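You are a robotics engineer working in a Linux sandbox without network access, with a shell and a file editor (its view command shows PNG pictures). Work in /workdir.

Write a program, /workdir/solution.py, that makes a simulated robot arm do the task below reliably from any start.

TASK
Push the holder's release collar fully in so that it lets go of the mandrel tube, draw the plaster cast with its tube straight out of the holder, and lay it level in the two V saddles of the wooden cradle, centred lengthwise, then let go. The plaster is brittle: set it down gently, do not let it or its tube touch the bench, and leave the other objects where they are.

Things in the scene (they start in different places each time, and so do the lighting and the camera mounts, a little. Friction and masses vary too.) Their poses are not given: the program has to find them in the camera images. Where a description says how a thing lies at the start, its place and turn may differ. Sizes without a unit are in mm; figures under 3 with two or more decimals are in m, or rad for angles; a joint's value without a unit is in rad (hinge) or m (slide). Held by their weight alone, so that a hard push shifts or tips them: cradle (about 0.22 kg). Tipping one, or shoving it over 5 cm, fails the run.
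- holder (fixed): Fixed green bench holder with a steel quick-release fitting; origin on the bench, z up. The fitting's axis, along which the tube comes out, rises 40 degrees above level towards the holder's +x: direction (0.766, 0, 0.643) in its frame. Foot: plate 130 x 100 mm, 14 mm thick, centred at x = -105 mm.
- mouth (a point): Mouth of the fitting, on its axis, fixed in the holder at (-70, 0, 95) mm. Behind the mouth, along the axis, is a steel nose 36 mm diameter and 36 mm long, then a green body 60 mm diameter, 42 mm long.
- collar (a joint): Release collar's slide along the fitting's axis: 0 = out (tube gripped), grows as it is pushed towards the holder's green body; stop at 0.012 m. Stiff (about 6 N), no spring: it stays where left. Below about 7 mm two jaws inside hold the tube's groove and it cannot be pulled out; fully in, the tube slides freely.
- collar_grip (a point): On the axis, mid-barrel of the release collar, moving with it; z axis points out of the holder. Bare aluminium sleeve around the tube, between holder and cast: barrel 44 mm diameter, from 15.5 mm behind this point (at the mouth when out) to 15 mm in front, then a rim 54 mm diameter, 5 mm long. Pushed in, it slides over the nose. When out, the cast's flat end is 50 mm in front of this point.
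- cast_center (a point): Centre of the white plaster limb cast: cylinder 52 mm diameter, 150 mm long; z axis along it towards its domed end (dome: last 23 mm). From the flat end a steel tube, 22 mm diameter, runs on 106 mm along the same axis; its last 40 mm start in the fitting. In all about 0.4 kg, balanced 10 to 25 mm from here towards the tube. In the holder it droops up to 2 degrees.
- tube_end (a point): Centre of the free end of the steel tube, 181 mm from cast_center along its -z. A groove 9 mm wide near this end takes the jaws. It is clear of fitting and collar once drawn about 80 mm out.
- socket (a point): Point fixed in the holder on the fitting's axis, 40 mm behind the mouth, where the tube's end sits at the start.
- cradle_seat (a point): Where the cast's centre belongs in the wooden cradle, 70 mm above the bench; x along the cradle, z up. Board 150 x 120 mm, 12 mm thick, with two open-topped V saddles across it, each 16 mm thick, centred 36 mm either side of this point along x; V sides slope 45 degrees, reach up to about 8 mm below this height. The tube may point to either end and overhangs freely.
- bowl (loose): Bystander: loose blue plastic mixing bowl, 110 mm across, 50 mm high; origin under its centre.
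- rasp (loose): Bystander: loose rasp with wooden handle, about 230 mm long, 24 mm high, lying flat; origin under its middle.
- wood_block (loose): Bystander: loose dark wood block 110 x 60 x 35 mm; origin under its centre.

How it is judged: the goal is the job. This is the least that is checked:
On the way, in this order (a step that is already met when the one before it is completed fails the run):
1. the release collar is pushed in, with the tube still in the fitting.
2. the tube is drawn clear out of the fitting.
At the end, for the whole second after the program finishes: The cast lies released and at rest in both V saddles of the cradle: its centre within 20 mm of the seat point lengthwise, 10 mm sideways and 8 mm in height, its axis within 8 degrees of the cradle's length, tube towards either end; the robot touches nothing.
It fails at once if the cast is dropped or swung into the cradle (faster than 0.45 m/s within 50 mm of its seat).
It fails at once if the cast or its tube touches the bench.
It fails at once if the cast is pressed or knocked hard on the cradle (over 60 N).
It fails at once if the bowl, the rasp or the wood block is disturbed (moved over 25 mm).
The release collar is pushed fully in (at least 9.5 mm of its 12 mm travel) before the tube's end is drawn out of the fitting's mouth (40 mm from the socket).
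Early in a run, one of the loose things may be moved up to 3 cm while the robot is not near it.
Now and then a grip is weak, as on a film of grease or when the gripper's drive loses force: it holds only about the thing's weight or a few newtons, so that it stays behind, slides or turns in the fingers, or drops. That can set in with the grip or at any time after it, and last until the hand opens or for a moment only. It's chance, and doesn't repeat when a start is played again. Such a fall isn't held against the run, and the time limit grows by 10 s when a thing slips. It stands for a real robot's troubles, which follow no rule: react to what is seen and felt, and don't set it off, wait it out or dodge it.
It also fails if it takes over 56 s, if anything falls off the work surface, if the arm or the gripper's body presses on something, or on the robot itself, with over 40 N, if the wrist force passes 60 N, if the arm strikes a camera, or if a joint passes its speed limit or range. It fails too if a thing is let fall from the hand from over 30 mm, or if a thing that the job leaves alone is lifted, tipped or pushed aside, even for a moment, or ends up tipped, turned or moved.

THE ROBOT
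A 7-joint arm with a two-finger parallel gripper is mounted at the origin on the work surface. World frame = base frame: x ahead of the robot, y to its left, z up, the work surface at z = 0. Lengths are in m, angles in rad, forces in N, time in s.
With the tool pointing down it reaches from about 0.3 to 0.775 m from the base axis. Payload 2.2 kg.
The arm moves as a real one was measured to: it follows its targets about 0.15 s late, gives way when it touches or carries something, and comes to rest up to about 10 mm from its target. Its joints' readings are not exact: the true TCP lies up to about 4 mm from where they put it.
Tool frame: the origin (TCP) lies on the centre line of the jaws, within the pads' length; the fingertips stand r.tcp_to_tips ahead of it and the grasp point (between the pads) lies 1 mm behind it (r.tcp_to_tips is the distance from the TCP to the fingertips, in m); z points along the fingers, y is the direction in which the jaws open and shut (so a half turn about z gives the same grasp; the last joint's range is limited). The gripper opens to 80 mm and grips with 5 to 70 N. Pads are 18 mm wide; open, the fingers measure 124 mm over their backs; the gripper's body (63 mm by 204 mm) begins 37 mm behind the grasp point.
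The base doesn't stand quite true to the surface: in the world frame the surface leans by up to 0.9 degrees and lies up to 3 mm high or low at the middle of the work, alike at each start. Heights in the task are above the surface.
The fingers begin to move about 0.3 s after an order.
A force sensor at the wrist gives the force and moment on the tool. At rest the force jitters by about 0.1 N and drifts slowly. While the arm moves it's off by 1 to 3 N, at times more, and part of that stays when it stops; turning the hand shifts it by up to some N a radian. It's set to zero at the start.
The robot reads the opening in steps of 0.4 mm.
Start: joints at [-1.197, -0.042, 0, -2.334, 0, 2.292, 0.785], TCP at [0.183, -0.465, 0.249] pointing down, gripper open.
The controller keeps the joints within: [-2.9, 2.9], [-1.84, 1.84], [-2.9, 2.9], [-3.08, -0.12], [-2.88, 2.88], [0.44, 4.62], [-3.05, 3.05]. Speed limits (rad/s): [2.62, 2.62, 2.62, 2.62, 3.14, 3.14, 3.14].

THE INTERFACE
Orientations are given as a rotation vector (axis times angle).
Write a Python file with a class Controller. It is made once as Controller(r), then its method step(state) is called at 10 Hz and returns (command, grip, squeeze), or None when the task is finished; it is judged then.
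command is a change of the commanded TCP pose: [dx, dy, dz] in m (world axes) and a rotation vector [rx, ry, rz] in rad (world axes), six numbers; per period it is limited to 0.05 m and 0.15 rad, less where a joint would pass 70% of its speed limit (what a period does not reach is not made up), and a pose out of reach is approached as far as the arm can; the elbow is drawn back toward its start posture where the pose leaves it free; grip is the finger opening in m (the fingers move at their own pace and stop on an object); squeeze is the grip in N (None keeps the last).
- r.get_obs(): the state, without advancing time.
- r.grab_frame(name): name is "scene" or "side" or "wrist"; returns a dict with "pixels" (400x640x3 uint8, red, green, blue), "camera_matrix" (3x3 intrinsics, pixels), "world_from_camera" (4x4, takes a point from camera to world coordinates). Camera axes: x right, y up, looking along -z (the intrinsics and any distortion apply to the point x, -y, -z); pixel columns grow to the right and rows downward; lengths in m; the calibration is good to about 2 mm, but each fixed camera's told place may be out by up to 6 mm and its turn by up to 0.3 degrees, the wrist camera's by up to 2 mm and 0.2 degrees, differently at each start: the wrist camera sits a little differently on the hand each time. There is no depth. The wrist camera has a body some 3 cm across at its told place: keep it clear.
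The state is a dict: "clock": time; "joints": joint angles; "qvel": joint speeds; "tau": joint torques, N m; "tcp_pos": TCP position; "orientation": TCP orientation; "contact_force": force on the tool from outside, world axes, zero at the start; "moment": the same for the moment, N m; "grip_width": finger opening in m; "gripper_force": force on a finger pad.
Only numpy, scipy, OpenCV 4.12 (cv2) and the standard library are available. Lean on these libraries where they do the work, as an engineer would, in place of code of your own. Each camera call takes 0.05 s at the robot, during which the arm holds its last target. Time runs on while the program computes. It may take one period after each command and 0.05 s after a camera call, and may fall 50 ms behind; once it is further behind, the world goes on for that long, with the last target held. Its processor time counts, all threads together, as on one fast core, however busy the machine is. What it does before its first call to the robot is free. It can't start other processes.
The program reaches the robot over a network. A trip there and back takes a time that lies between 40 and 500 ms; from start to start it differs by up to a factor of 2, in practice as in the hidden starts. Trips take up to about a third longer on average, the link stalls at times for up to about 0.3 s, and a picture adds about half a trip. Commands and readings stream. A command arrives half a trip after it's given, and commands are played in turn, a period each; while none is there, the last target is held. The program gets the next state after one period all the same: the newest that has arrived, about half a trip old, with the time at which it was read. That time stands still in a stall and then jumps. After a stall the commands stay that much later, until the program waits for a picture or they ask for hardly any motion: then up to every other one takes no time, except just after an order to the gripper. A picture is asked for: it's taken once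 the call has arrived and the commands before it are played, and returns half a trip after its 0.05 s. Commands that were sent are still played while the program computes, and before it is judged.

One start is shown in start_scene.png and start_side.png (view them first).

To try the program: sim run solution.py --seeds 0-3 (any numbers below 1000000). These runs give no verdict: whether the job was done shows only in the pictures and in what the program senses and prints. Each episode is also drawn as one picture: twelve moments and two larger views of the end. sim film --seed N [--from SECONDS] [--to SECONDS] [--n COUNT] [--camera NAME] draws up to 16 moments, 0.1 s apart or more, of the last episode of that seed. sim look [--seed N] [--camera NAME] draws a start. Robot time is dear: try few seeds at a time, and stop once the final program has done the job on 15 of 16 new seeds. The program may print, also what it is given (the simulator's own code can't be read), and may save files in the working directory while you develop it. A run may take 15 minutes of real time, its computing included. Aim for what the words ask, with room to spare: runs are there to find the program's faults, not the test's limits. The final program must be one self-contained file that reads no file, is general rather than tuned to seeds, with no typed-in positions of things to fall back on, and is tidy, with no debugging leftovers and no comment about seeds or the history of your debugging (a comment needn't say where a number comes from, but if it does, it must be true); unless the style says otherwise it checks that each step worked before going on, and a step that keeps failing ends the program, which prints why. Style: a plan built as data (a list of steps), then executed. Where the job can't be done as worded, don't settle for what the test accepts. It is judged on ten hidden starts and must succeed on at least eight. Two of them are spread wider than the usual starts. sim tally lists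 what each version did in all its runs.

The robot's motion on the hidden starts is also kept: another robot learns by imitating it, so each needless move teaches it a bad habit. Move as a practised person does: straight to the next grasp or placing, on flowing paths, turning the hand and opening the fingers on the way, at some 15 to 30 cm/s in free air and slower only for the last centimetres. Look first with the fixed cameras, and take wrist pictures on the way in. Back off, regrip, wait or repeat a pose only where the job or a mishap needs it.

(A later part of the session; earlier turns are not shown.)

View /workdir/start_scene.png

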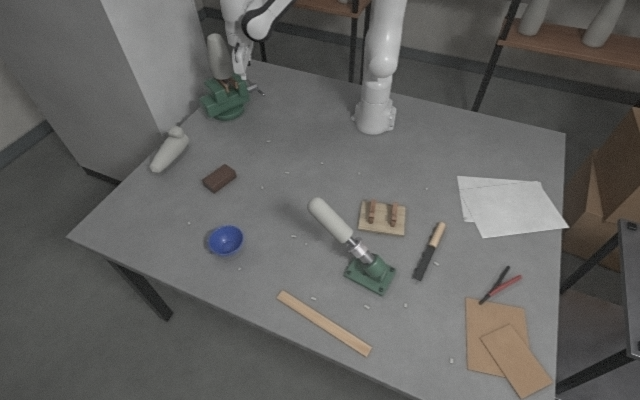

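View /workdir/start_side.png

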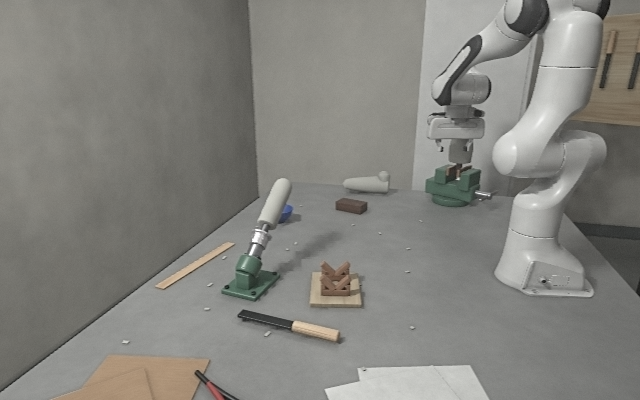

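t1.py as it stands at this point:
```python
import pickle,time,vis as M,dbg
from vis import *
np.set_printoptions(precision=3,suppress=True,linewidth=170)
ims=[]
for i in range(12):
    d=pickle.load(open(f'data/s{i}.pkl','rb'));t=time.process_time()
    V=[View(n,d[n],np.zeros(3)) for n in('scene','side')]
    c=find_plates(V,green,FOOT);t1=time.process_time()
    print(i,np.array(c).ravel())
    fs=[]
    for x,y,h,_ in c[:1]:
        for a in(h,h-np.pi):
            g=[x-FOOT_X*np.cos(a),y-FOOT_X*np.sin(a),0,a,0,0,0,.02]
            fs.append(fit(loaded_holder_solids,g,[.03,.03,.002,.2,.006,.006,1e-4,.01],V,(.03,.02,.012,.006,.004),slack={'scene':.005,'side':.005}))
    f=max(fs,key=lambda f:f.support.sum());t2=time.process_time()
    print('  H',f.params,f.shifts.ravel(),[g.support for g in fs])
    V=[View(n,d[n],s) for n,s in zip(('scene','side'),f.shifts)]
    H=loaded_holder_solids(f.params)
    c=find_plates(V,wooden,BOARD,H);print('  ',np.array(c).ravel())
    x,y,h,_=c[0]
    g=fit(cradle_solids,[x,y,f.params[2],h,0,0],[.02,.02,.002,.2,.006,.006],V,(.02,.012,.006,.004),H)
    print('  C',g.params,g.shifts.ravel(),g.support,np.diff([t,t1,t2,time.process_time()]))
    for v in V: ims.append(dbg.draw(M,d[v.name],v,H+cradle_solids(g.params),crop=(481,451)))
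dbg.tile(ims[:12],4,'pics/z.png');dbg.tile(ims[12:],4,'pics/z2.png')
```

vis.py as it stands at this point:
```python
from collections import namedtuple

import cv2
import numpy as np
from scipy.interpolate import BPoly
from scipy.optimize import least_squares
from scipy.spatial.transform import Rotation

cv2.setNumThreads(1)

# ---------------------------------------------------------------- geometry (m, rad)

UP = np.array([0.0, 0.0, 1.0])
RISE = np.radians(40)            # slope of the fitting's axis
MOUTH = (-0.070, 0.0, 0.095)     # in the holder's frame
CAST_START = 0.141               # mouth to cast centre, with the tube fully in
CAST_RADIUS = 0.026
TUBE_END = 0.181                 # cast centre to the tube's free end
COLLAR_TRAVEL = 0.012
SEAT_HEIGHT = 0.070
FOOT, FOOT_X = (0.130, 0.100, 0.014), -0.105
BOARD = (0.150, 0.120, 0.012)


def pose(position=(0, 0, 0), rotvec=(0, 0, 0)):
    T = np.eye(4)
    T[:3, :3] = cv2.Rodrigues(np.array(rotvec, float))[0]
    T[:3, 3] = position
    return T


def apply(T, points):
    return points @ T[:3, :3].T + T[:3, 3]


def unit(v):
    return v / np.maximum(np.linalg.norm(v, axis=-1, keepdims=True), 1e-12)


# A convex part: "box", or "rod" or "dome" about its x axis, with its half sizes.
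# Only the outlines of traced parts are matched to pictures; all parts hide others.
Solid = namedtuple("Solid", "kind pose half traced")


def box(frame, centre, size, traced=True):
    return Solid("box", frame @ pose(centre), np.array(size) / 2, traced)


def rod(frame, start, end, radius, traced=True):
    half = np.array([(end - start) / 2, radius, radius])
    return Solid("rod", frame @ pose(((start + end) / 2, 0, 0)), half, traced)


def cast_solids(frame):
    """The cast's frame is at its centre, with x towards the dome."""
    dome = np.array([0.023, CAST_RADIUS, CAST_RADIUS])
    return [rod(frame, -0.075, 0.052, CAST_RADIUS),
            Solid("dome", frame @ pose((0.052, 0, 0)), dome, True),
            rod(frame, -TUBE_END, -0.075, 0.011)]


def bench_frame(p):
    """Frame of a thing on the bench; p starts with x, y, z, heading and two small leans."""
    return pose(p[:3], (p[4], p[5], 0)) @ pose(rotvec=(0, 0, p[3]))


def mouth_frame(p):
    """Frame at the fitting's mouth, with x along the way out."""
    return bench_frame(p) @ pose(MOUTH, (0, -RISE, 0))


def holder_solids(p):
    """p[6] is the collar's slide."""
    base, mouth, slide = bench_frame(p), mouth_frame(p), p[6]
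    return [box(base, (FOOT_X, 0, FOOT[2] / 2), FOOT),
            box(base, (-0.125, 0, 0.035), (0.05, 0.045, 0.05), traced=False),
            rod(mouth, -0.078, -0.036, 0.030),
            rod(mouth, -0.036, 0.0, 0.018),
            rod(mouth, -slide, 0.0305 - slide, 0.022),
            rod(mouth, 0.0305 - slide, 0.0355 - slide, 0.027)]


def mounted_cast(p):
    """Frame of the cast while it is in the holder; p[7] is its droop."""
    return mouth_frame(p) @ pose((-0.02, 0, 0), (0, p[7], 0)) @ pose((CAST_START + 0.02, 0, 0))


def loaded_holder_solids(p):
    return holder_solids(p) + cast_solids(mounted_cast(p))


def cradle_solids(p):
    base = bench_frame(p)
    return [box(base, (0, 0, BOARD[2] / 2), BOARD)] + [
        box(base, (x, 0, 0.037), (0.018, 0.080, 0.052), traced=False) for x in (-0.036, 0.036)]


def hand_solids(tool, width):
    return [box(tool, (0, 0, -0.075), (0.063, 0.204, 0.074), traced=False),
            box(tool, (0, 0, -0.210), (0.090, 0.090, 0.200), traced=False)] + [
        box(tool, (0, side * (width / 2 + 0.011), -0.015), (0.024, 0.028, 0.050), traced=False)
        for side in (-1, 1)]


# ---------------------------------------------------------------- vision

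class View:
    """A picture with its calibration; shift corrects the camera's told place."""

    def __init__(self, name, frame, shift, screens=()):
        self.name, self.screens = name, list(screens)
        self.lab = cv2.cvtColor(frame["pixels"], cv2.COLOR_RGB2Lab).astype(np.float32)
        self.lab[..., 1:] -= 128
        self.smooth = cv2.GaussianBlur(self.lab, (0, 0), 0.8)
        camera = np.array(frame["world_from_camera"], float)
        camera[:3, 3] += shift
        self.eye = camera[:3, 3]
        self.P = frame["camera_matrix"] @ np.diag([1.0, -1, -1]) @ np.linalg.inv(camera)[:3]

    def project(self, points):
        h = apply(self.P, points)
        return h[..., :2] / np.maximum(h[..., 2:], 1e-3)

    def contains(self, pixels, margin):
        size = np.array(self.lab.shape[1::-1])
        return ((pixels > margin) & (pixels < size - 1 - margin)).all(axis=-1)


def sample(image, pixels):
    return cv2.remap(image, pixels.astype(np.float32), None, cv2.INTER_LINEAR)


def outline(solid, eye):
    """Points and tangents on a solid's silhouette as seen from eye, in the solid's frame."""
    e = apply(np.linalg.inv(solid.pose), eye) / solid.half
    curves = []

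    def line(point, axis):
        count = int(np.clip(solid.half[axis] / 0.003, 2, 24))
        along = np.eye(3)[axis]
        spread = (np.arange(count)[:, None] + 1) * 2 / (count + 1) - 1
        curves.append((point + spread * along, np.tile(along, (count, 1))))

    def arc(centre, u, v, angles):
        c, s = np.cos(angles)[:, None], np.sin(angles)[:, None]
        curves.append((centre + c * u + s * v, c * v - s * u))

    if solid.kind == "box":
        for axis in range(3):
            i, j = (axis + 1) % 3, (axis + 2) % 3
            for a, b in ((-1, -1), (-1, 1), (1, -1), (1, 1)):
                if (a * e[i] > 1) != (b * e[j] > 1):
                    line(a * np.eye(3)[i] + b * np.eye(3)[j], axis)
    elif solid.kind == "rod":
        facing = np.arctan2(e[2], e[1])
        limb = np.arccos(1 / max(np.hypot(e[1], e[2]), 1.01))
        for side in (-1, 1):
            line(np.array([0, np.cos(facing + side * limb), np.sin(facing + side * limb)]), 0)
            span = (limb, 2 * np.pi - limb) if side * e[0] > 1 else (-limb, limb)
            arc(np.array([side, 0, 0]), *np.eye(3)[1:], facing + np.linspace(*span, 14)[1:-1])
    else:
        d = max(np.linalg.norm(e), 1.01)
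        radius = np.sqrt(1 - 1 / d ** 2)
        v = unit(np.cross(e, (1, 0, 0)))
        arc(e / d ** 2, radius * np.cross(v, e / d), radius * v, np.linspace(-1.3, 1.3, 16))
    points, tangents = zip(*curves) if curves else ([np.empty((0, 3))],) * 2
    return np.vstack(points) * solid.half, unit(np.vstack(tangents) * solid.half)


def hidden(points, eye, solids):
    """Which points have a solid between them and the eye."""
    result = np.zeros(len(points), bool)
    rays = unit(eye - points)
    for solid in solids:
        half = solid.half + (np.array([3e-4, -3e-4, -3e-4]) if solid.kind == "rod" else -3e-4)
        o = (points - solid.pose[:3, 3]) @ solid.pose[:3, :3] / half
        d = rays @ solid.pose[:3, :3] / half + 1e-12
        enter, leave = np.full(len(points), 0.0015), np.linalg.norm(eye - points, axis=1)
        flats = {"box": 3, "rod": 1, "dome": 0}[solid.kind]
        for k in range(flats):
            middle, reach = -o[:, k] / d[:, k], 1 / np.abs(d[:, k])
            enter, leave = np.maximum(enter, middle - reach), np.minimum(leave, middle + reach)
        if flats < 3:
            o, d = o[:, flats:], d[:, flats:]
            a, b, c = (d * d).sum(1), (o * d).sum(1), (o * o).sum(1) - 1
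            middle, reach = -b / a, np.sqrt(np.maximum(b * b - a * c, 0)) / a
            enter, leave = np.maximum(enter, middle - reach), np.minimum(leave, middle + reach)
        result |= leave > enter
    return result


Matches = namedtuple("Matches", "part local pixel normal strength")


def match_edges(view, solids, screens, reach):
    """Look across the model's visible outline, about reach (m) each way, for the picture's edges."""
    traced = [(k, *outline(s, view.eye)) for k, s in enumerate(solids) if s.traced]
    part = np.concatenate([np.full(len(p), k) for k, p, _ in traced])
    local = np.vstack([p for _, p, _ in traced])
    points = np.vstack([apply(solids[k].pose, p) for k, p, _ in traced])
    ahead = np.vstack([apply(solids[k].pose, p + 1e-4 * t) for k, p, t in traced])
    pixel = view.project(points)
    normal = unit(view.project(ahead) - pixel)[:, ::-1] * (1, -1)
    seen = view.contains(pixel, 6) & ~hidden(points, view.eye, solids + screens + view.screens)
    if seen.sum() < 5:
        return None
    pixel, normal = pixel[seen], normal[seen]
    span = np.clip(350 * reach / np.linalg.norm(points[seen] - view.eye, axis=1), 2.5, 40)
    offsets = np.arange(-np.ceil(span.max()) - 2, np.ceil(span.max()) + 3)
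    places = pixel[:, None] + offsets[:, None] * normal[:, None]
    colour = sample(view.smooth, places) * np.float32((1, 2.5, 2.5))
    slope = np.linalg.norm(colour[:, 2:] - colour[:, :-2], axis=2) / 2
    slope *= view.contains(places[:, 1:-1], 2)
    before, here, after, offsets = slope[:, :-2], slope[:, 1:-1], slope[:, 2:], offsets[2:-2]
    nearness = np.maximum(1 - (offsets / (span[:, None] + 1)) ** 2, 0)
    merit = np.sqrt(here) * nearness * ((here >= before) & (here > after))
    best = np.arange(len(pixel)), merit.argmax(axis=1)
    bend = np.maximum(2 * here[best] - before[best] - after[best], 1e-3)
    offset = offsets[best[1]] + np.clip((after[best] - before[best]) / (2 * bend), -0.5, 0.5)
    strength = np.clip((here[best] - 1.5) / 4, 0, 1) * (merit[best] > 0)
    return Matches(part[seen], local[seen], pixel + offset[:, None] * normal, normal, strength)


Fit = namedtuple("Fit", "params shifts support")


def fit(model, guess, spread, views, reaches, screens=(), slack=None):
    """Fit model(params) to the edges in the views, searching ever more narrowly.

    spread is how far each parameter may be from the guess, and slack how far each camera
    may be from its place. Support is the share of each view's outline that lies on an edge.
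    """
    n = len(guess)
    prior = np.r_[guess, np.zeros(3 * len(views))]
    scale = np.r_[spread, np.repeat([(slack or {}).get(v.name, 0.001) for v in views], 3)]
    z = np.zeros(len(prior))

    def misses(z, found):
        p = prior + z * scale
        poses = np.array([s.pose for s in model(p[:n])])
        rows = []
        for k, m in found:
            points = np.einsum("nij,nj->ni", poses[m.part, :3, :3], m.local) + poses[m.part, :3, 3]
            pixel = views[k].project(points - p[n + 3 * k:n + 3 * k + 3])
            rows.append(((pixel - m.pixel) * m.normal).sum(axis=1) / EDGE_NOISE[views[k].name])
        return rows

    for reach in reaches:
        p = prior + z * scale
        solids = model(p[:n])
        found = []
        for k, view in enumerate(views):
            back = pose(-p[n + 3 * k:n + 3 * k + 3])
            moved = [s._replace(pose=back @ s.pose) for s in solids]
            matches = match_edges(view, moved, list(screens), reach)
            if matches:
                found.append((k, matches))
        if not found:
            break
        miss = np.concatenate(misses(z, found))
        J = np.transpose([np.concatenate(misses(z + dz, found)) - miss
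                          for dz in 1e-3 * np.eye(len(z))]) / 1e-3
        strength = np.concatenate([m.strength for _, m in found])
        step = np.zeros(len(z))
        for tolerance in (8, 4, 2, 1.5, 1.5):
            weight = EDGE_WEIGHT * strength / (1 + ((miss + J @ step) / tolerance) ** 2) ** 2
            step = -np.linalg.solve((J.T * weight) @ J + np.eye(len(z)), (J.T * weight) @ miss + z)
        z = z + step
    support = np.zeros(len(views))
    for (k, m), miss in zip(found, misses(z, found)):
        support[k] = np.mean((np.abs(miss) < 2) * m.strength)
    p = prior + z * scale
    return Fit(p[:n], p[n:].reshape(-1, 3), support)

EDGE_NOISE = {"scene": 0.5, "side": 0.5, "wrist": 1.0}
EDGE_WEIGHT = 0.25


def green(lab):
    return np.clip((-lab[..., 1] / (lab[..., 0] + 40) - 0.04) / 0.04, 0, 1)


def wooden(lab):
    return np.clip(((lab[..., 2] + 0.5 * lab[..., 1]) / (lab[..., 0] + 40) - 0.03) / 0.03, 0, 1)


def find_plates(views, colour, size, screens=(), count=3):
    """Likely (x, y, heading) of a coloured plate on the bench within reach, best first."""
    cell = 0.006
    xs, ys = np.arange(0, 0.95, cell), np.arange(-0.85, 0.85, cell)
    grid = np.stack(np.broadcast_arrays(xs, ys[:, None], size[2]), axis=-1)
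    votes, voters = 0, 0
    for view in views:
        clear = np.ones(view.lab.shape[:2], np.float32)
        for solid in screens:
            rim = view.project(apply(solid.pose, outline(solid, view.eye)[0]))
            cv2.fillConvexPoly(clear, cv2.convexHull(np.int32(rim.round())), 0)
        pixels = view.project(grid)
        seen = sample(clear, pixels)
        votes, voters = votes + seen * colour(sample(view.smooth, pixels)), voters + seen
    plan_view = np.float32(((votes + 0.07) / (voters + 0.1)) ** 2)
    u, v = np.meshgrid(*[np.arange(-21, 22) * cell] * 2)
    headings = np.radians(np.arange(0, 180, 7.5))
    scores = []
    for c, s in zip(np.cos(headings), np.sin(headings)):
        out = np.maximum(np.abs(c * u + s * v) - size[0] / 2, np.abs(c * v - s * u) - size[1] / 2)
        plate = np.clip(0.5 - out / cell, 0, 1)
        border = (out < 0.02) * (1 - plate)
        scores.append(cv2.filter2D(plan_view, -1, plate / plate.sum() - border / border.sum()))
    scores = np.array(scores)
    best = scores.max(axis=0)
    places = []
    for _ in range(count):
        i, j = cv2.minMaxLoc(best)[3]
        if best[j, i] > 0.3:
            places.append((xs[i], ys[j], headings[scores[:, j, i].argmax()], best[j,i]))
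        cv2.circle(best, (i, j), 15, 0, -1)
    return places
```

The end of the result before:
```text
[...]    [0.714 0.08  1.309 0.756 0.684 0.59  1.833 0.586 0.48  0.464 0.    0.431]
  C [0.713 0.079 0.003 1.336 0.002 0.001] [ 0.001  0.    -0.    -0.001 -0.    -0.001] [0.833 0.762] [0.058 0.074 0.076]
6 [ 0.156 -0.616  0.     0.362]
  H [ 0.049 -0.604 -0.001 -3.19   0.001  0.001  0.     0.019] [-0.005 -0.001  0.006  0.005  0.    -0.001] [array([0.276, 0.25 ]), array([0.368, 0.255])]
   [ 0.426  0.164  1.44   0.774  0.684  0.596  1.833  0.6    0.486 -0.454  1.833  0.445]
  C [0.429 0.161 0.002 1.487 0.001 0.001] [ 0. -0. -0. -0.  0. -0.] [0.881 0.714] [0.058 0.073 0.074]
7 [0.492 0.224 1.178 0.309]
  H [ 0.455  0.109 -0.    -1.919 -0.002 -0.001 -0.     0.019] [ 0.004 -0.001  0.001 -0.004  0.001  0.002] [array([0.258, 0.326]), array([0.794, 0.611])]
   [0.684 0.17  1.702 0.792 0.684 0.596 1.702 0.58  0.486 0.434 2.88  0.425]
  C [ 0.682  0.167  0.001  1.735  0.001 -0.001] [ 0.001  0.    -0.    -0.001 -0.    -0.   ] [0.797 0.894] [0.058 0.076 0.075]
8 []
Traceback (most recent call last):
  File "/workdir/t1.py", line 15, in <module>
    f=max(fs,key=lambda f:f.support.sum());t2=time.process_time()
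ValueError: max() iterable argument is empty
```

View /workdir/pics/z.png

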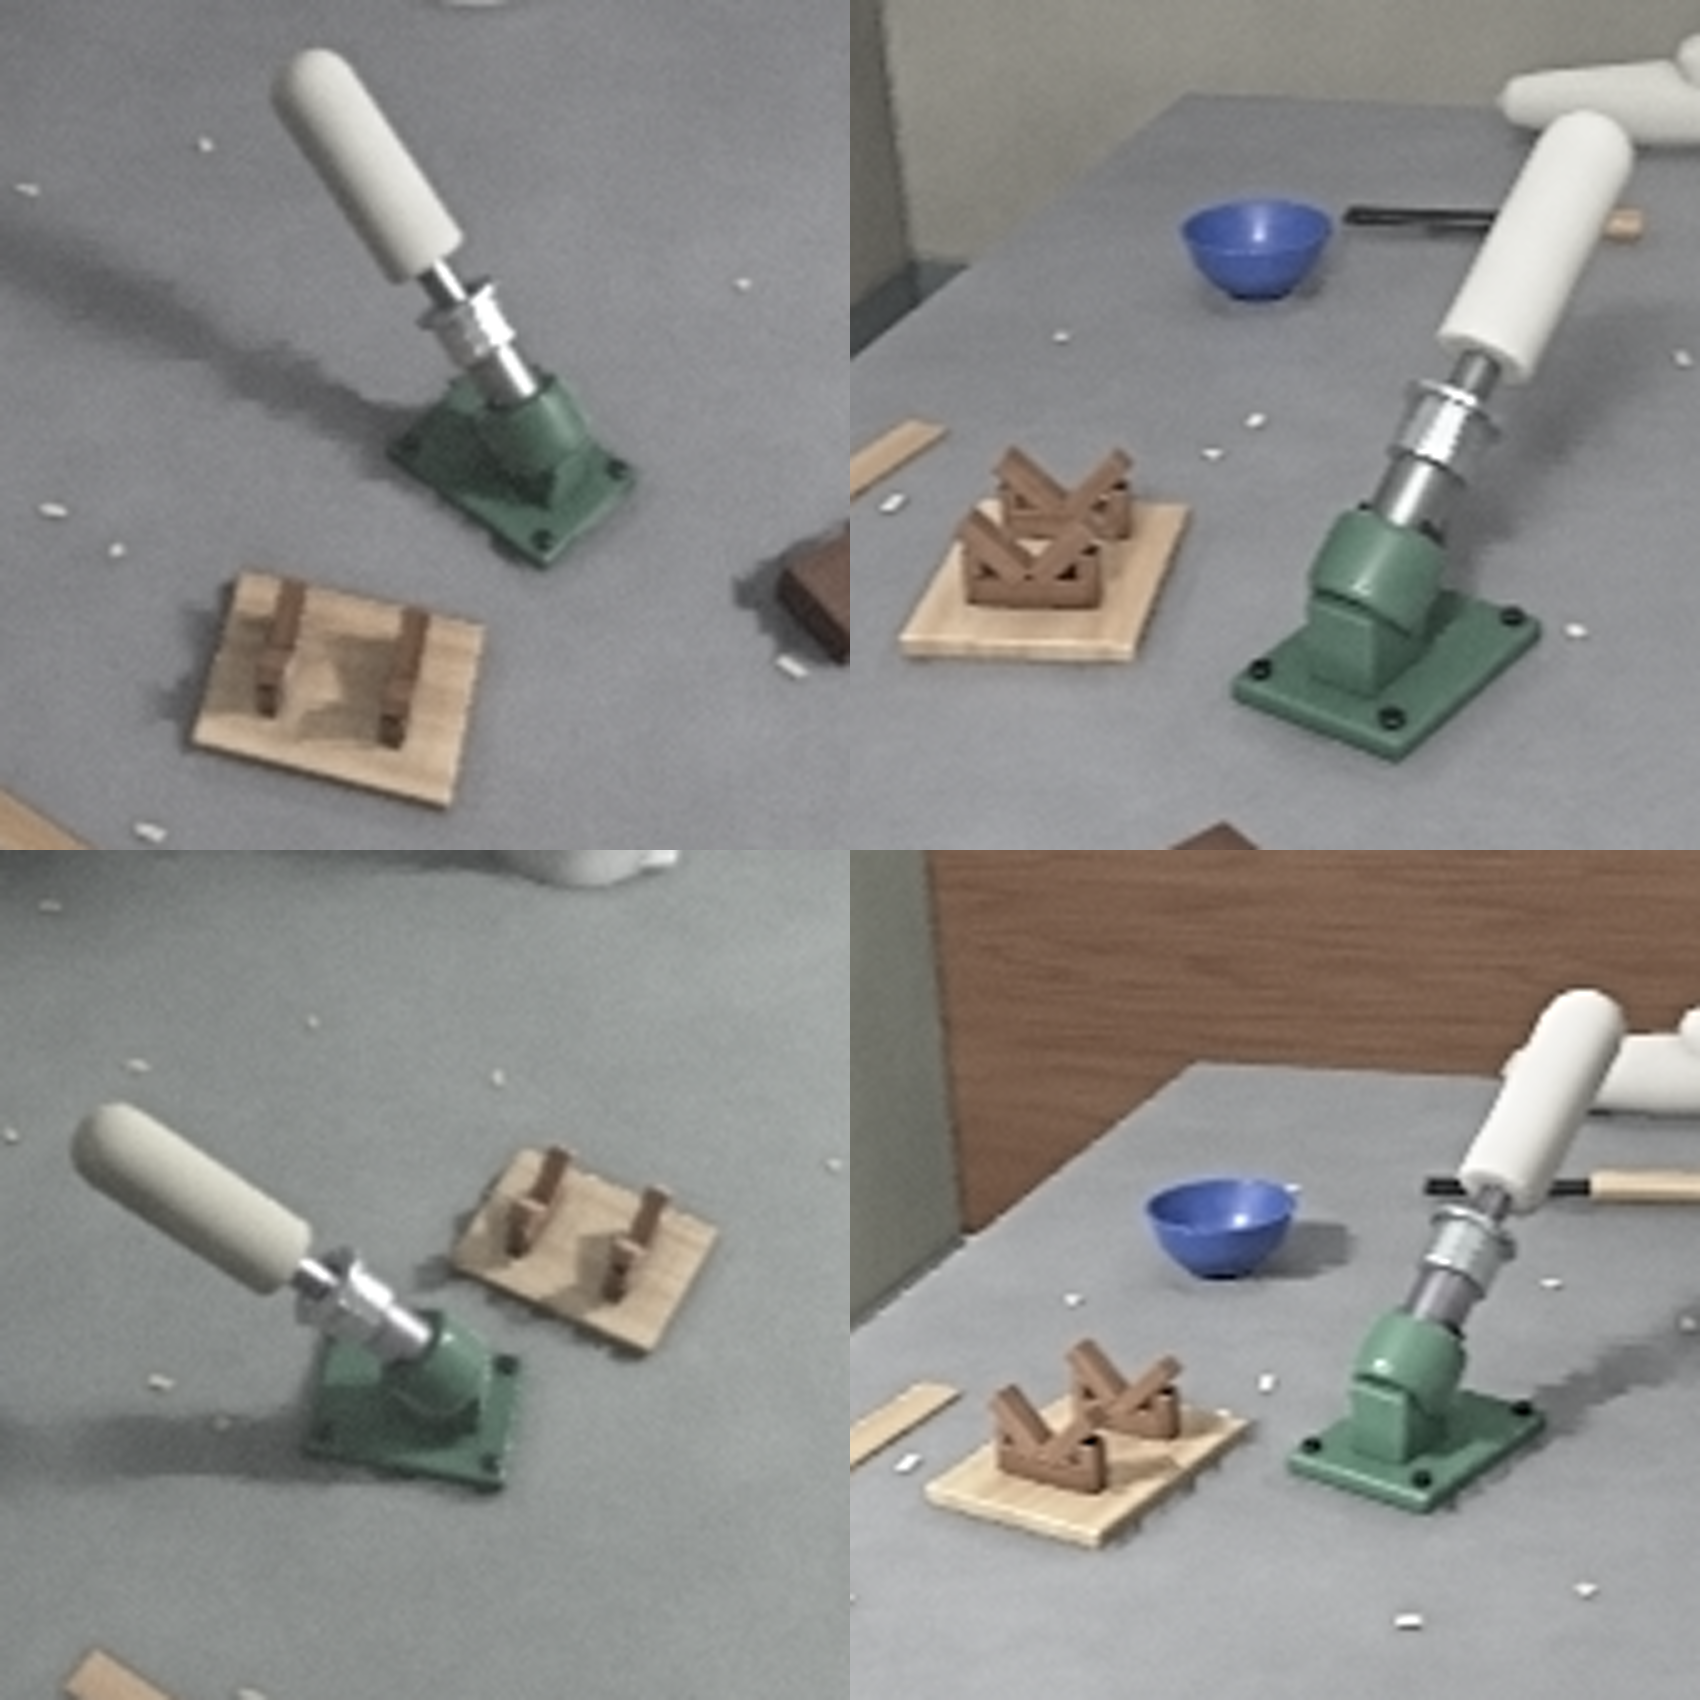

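```bash
cd /workdir; cat > t0.py <<'E'
import pickle,dbg
from vis import *
ims=[]
for i in (0,1,4,6,7,8,10,11):
    d=pickle.load(open(f'data/s{i}.pkl','rb'))
    for n in('scene','side'):
        v=View(n,d[n],np.zeros(3))
        g=np.stack(np.broadcast_arrays(np.linspace(.3,.75,20),np.linspace(-.35,.35,20)[:,None],0),-1)
        b=np.median(sample(v.smooth,v.project(g)),axis=(0,1));print(i,n,b)
        t=v.smooth[...,1:]/(v.smooth[...,:1]+40)-b[1:]/(b[0]+40)
        im=np.dstack([0*t[...,0],-t[...,0]*2000,(t[...,1]+.5*t[...,0])*2000])
        ims.append(np.uint8(im.clip(0,255))[60:360,120:520])
dbg.tile(ims,4,'pics/z.png')
E
python3 t0.py
```

View /workdir/pics/z.png

```text
0 scene [134.25513    -1.9529369  -1.0000517]
0 side [155.32874    -1.0560243   0.6705378]
1 scene [122.16163      0.43885332  -1.        ]
1 side [95.17561     0.47098035  0.        ]
4 scene [133.19434     -1.6003344   -0.99999666]
4 side [160.78027     -1.946044     0.33053625]
6 scene [148.95674     -1.9151769    0.86503613]
6 side [110.177124   -1.          0.6448363]
7 scene [ 1.3832501e+02  1.2654695e-01 -1.4926672e+00]
7 side [148.24863    0.        -1.007837]
8 scene [146.67738    -1.0016756  -1.1119212]
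8 side [151.36893     -1.072943     0.55570626]
10 scene [131.151       0.         -1.0505364]
10 side [ 1.1016733e+02 -5.4352021e-01 -2.9882749e-05]
11 scene [143.9866     -1.0955453   0.9757738]
11 side [169.93423    -1.8512838   2.1404138]
```

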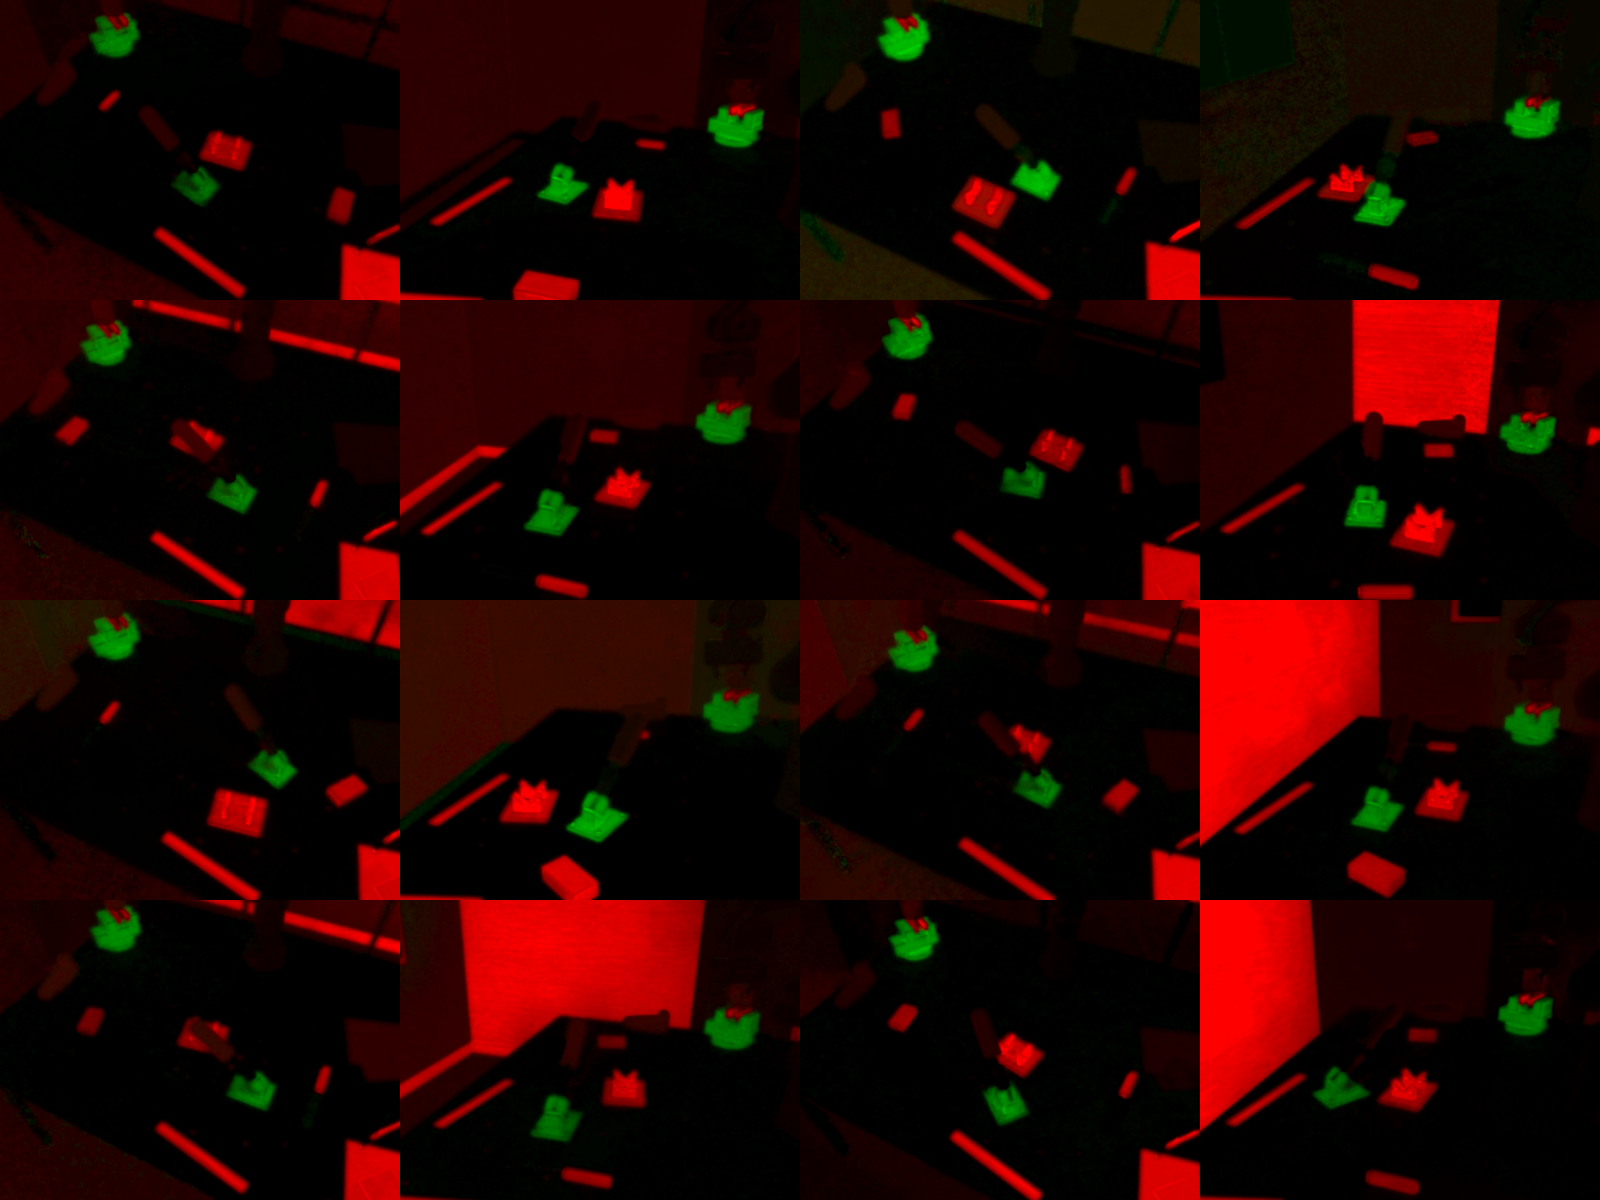

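```bash
cd /workdir; python3 - <<'E'
s=open('vis.py').read()
a=s.index('def green');b=s.index('def find_plates')
s=s[:a]+'''def green(tint):
    return np.interp(-tint[..., 0], (0.012, 0.032), (0, 1))


def wooden(tint):
    return np.interp(tint[..., 1] + 0.5 * tint[..., 0], (0.022, 0.047), (0, 1))


'''+s[b:]
s=s.replace('''        votes, voters = votes + seen * colour(sample(view.smooth, pixels)), voters + seen
''','''        lab = sample(view.smooth, pixels)
        tint = lab[..., 1:] / (lab[..., :1] + 40)
        tint -= np.median(tint[in_reach][::7], axis=0)      # the bench itself counts as grey
        votes, voters = votes + seen * colour(tint), voters + seen
''').replace('''    votes, voters = 0, 0
''','''    in_reach = np.hypot(xs, ys[:, None]) < 0.86
    votes, voters = 0, 0
''').replace("best = scores.max(axis=0)","best = scores.max(axis=0) * in_reach")
open('vis.py','w').write(s)
E
OPENBLAS_NUM_THREADS=1 python3 t1.py
```

View /workdir/pics/z.png

```text
0 [ 0.642  0.038  1.44   0.578  0.162 -0.592  0.     0.428  0.108 -0.718  2.618  0.378]
  H [ 0.628 -0.071 -0.001 -1.774 -0.002  0.001 -0.     0.019] [ 0.003  0.    -0.001 -0.003  0.     0.007] [array([0.304, 0.398]), array([0.693, 0.775])]
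   [0.474 0.068 1.702 0.751 0.516 0.452 0.    0.418 0.648 0.032 1.309 0.393]
  C [ 0.477  0.063 -0.001  1.695 -0.001  0.001] [ 0.     0.    -0.    -0.    -0.     0.001] [0.762 0.931] [0.161 0.077 0.085]
1 [ 0.57   0.146  1.571  0.64   0.168 -0.586  0.262  0.452  0.114 -0.736  0.     0.342]
  H [ 0.562  0.038 -0.001 -1.651  0.004  0.001 -0.     0.03 ] [ 0.001  0.     0.005 -0.001 -0.     0.002] [array([0.275, 0.431]), array([0.607, 0.656])]
   [ 0.708  0.032  1.571  0.686  0.576 -0.442  0.785  0.457  0.33   0.794  0.     0.419]
  C [ 0.71   0.025 -0.003  1.521  0.    -0.003] [ 0.  0.  0. -0. -0.  0.] [1.    0.696] [0.066 0.075 0.079]
2 [ 0.576  0.224  1.702  0.723  0.168 -0.574  0.393  0.447  0.114 -0.712  2.618  0.352]
  H [ 0.582  0.114 -0.001 -1.463 -0.002  0.004 -0.     0.022] [ 0.003 -0.001  0.003 -0.003  0.001  0.003] [array([0.293, 0.497]), array([0.666, 0.73 ])]
   [ 0.546 -0.004  1.44   0.648  0.54  -0.454  1.702  0.538  0.318  0.794  2.88   0.377]
  C [ 0.551 -0.005  0.005  1.349  0.002 -0.   ] [ 0.001 -0.    -0.001 -0.001  0.    -0.001] [0.644 0.761] [0.061 0.075 0.081]
3 [ 0.534  0.116  1.309  0.656  0.162 -0.592  0.262  0.456  0.114 -0.736  0.     0.38 ]
  H [ 0.493  0.013  0.    -1.934 -0.    -0.001 -0.     0.024] [-0.002  0.001  0.001  0.002 -0.001 -0.003] [array([0.409, 0.474]), array([0.776, 0.684])]
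   [ 0.666 -0.028  1.44   0.702  0.6    0.41   0.654  0.48   0.528  0.11   1.178  0.406]
  C [ 0.66  -0.034  0.003  1.389  0.004 -0.001] [ 0.    -0.     0.    -0.     0.    -0.001] [0.607 0.809] [0.06  0.08  0.076]
4 [ 0.612  0.164  1.571  0.686  0.162 -0.598  0.     0.43   0.102 -0.736  2.618  0.359]
  H [ 0.601  0.051 -0.001 -1.651 -0.004  0.001 -0.     0.023] [ 0.005  0.001  0.002 -0.005 -0.001  0.006] [array([0.264, 0.391]), array([0.697, 0.728])]
   [ 0.456 -0.028  1.44   0.628  0.612 -0.496  1.702  0.529  0.606  0.158  1.571  0.398]
  C [ 0.461 -0.04   0.003  1.419  0.003  0.001] [ 0.001 -0.    -0.    -0.001  0.    -0.001] [0.964 0.682] [0.062 0.079 0.081]
5 [ 0.528  0.026  0.916  0.625  0.174 -0.598  0.     0.412  0.114 -0.736  2.356  0.339]
  H [ 0.571  0.11  -0.001  1.188 -0.001  0.003  0.     0.026] [-0.     0.001 -0.     0.001 -0.001  0.005] [array([0.409, 0.446]), array([0.274, 0.38 ])]
   [0.714 0.08  1.309 0.684 0.474 0.464 0.    0.463 0.528 0.014 1.309 0.425]
  C [ 0.707  0.077  0.001  1.338  0.002 -0.002] [ 0.    -0.     0.    -0.     0.    -0.001] [0.81  0.889] [0.065 0.077 0.077]
6 [ 0.594  0.11   1.833  0.685  0.162 -0.592  0.262  0.453  0.114 -0.718  3.011  0.341]
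  H [ 0.619  0.007 -0.001 -1.355 -0.004 -0.001 -0.     0.024] [-0.002  0.001  0.004  0.002 -0.     0.   ] [array([0.326, 0.548]), array([0.775, 0.677])]
   [ 0.426  0.164  1.44   0.761  0.486 -0.454  1.833  0.513  0.312  0.8    3.011  0.392]
  C [0.428 0.161 0.002 1.489 0.003 0.   ] [-0.    -0.001  0.     0.     0.001 -0.001] [0.738 0.707] [0.06  0.077 0.076]
7 [ 0.492  0.212  1.309  0.722  0.162 -0.586  0.     0.485  0.108 -0.718  2.356  0.371]
  H [ 0.455  0.109 -0.    -1.919 -0.002 -0.001 -0.     0.019] [ 0.004 -0.001  0.001 -0.003  0.001  0.002] [array([0.342, 0.388]), array([0.792, 0.618])]
   [0.684 0.17  1.702 0.746 0.486 0.434 2.618 0.479 0.492 0.212 1.178 0.402]
  C [ 0.682  0.167  0.001  1.736  0.001 -0.001] [ 0.001  0.    -0.    -0.001 -0.    -0.   ] [0.797 0.894] [0.06  0.077 0.075]
8 [ 0.576  0.134  1.571  0.655  0.156 -0.598  0.262  0.45   0.108 -0.736  0.     0.358]
  H [ 0.571  0.022 -0.    -1.68  -0.004  0.    -0.     0.017] [-0.004 -0.003  0.003  0.004  0.003 -0.   ] [array([0.284, 0.41 ]), array([0.754, 0.796])]
   [ 0.42   0.026  1.571  0.68   0.51   0.374  2.88   0.449  0.414 -0.064  1.44   0.421]
  C [ 0.426  0.015  0.003  1.498  0.003 -0.   ] [ 0.    -0.001  0.    -0.     0.001 -0.001] [0.979 0.729] [0.06  0.074 0.074]
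9 [ 0.462  0.29   1.702  0.7    0.18  -0.58   0.     0.419  0.12  -0.724  2.88   0.354]
  H [ 0.465  0.183 -0.001 -1.519 -0.001  0.005 -0.     0.021] [ 0.001  0.002  0.    -0.001 -0.002  0.007] [array([0.288, 0.429]), array([0.607, 0.593])]
   [ 0.558 -0.064  1.702  0.72   0.582 -0.406  3.011  0.515  0.324  0.794  2.618  0.373]
  C [ 0.56  -0.063  0.002  1.773  0.002 -0.002] [ 0.001 -0.    -0.    -0.001  0.    -0.001] [0.82  0.814] [0.059 0.074 0.073]
10 [ 0.612  0.212  1.702  0.632  0.168 -0.574  0.262  0.442  0.12  -0.712  3.011  0.352]
  H [ 0.617  0.101 -0.002 -1.522 -0.006  0.001 -0.     0.016] [-0.001  0.001  0.004  0.001 -0.     0.005] [array([0.25, 0.43]), array([0.722, 0.637])]
   [ 0.48  -0.016  1.833  0.723  0.612 -0.436  1.833  0.407  0.612  0.212  1.571  0.381]
  C [ 0.484 -0.024  0.     1.754  0.005  0.002] [-0.    -0.001  0.     0.     0.001 -0.001] [0.969 0.805] [0.059 0.076 0.074]
11 [ 0.69   0.098  0.916  0.7    0.174 -0.592  0.     0.47   0.114 -0.724  2.618  0.384]
  H [ 0.621  0.003 -0.    -2.229  0.001 -0.    -0.     0.024] [ 0.004 -0.002 -0.001 -0.004  0.002  0.003] [array([0.38 , 0.302]), array([0.746, 0.769])]
   [ 0.498  0.038  1.44   0.673  0.546 -0.442  1.833  0.461  0.318  0.794  0.     0.422]
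  C [ 0.499  0.032  0.002  1.447  0.002 -0.002] [ 0. -0. -0. -0.  0. -0.] [0.667 0.727] [0.059 0.072 0.075]
```

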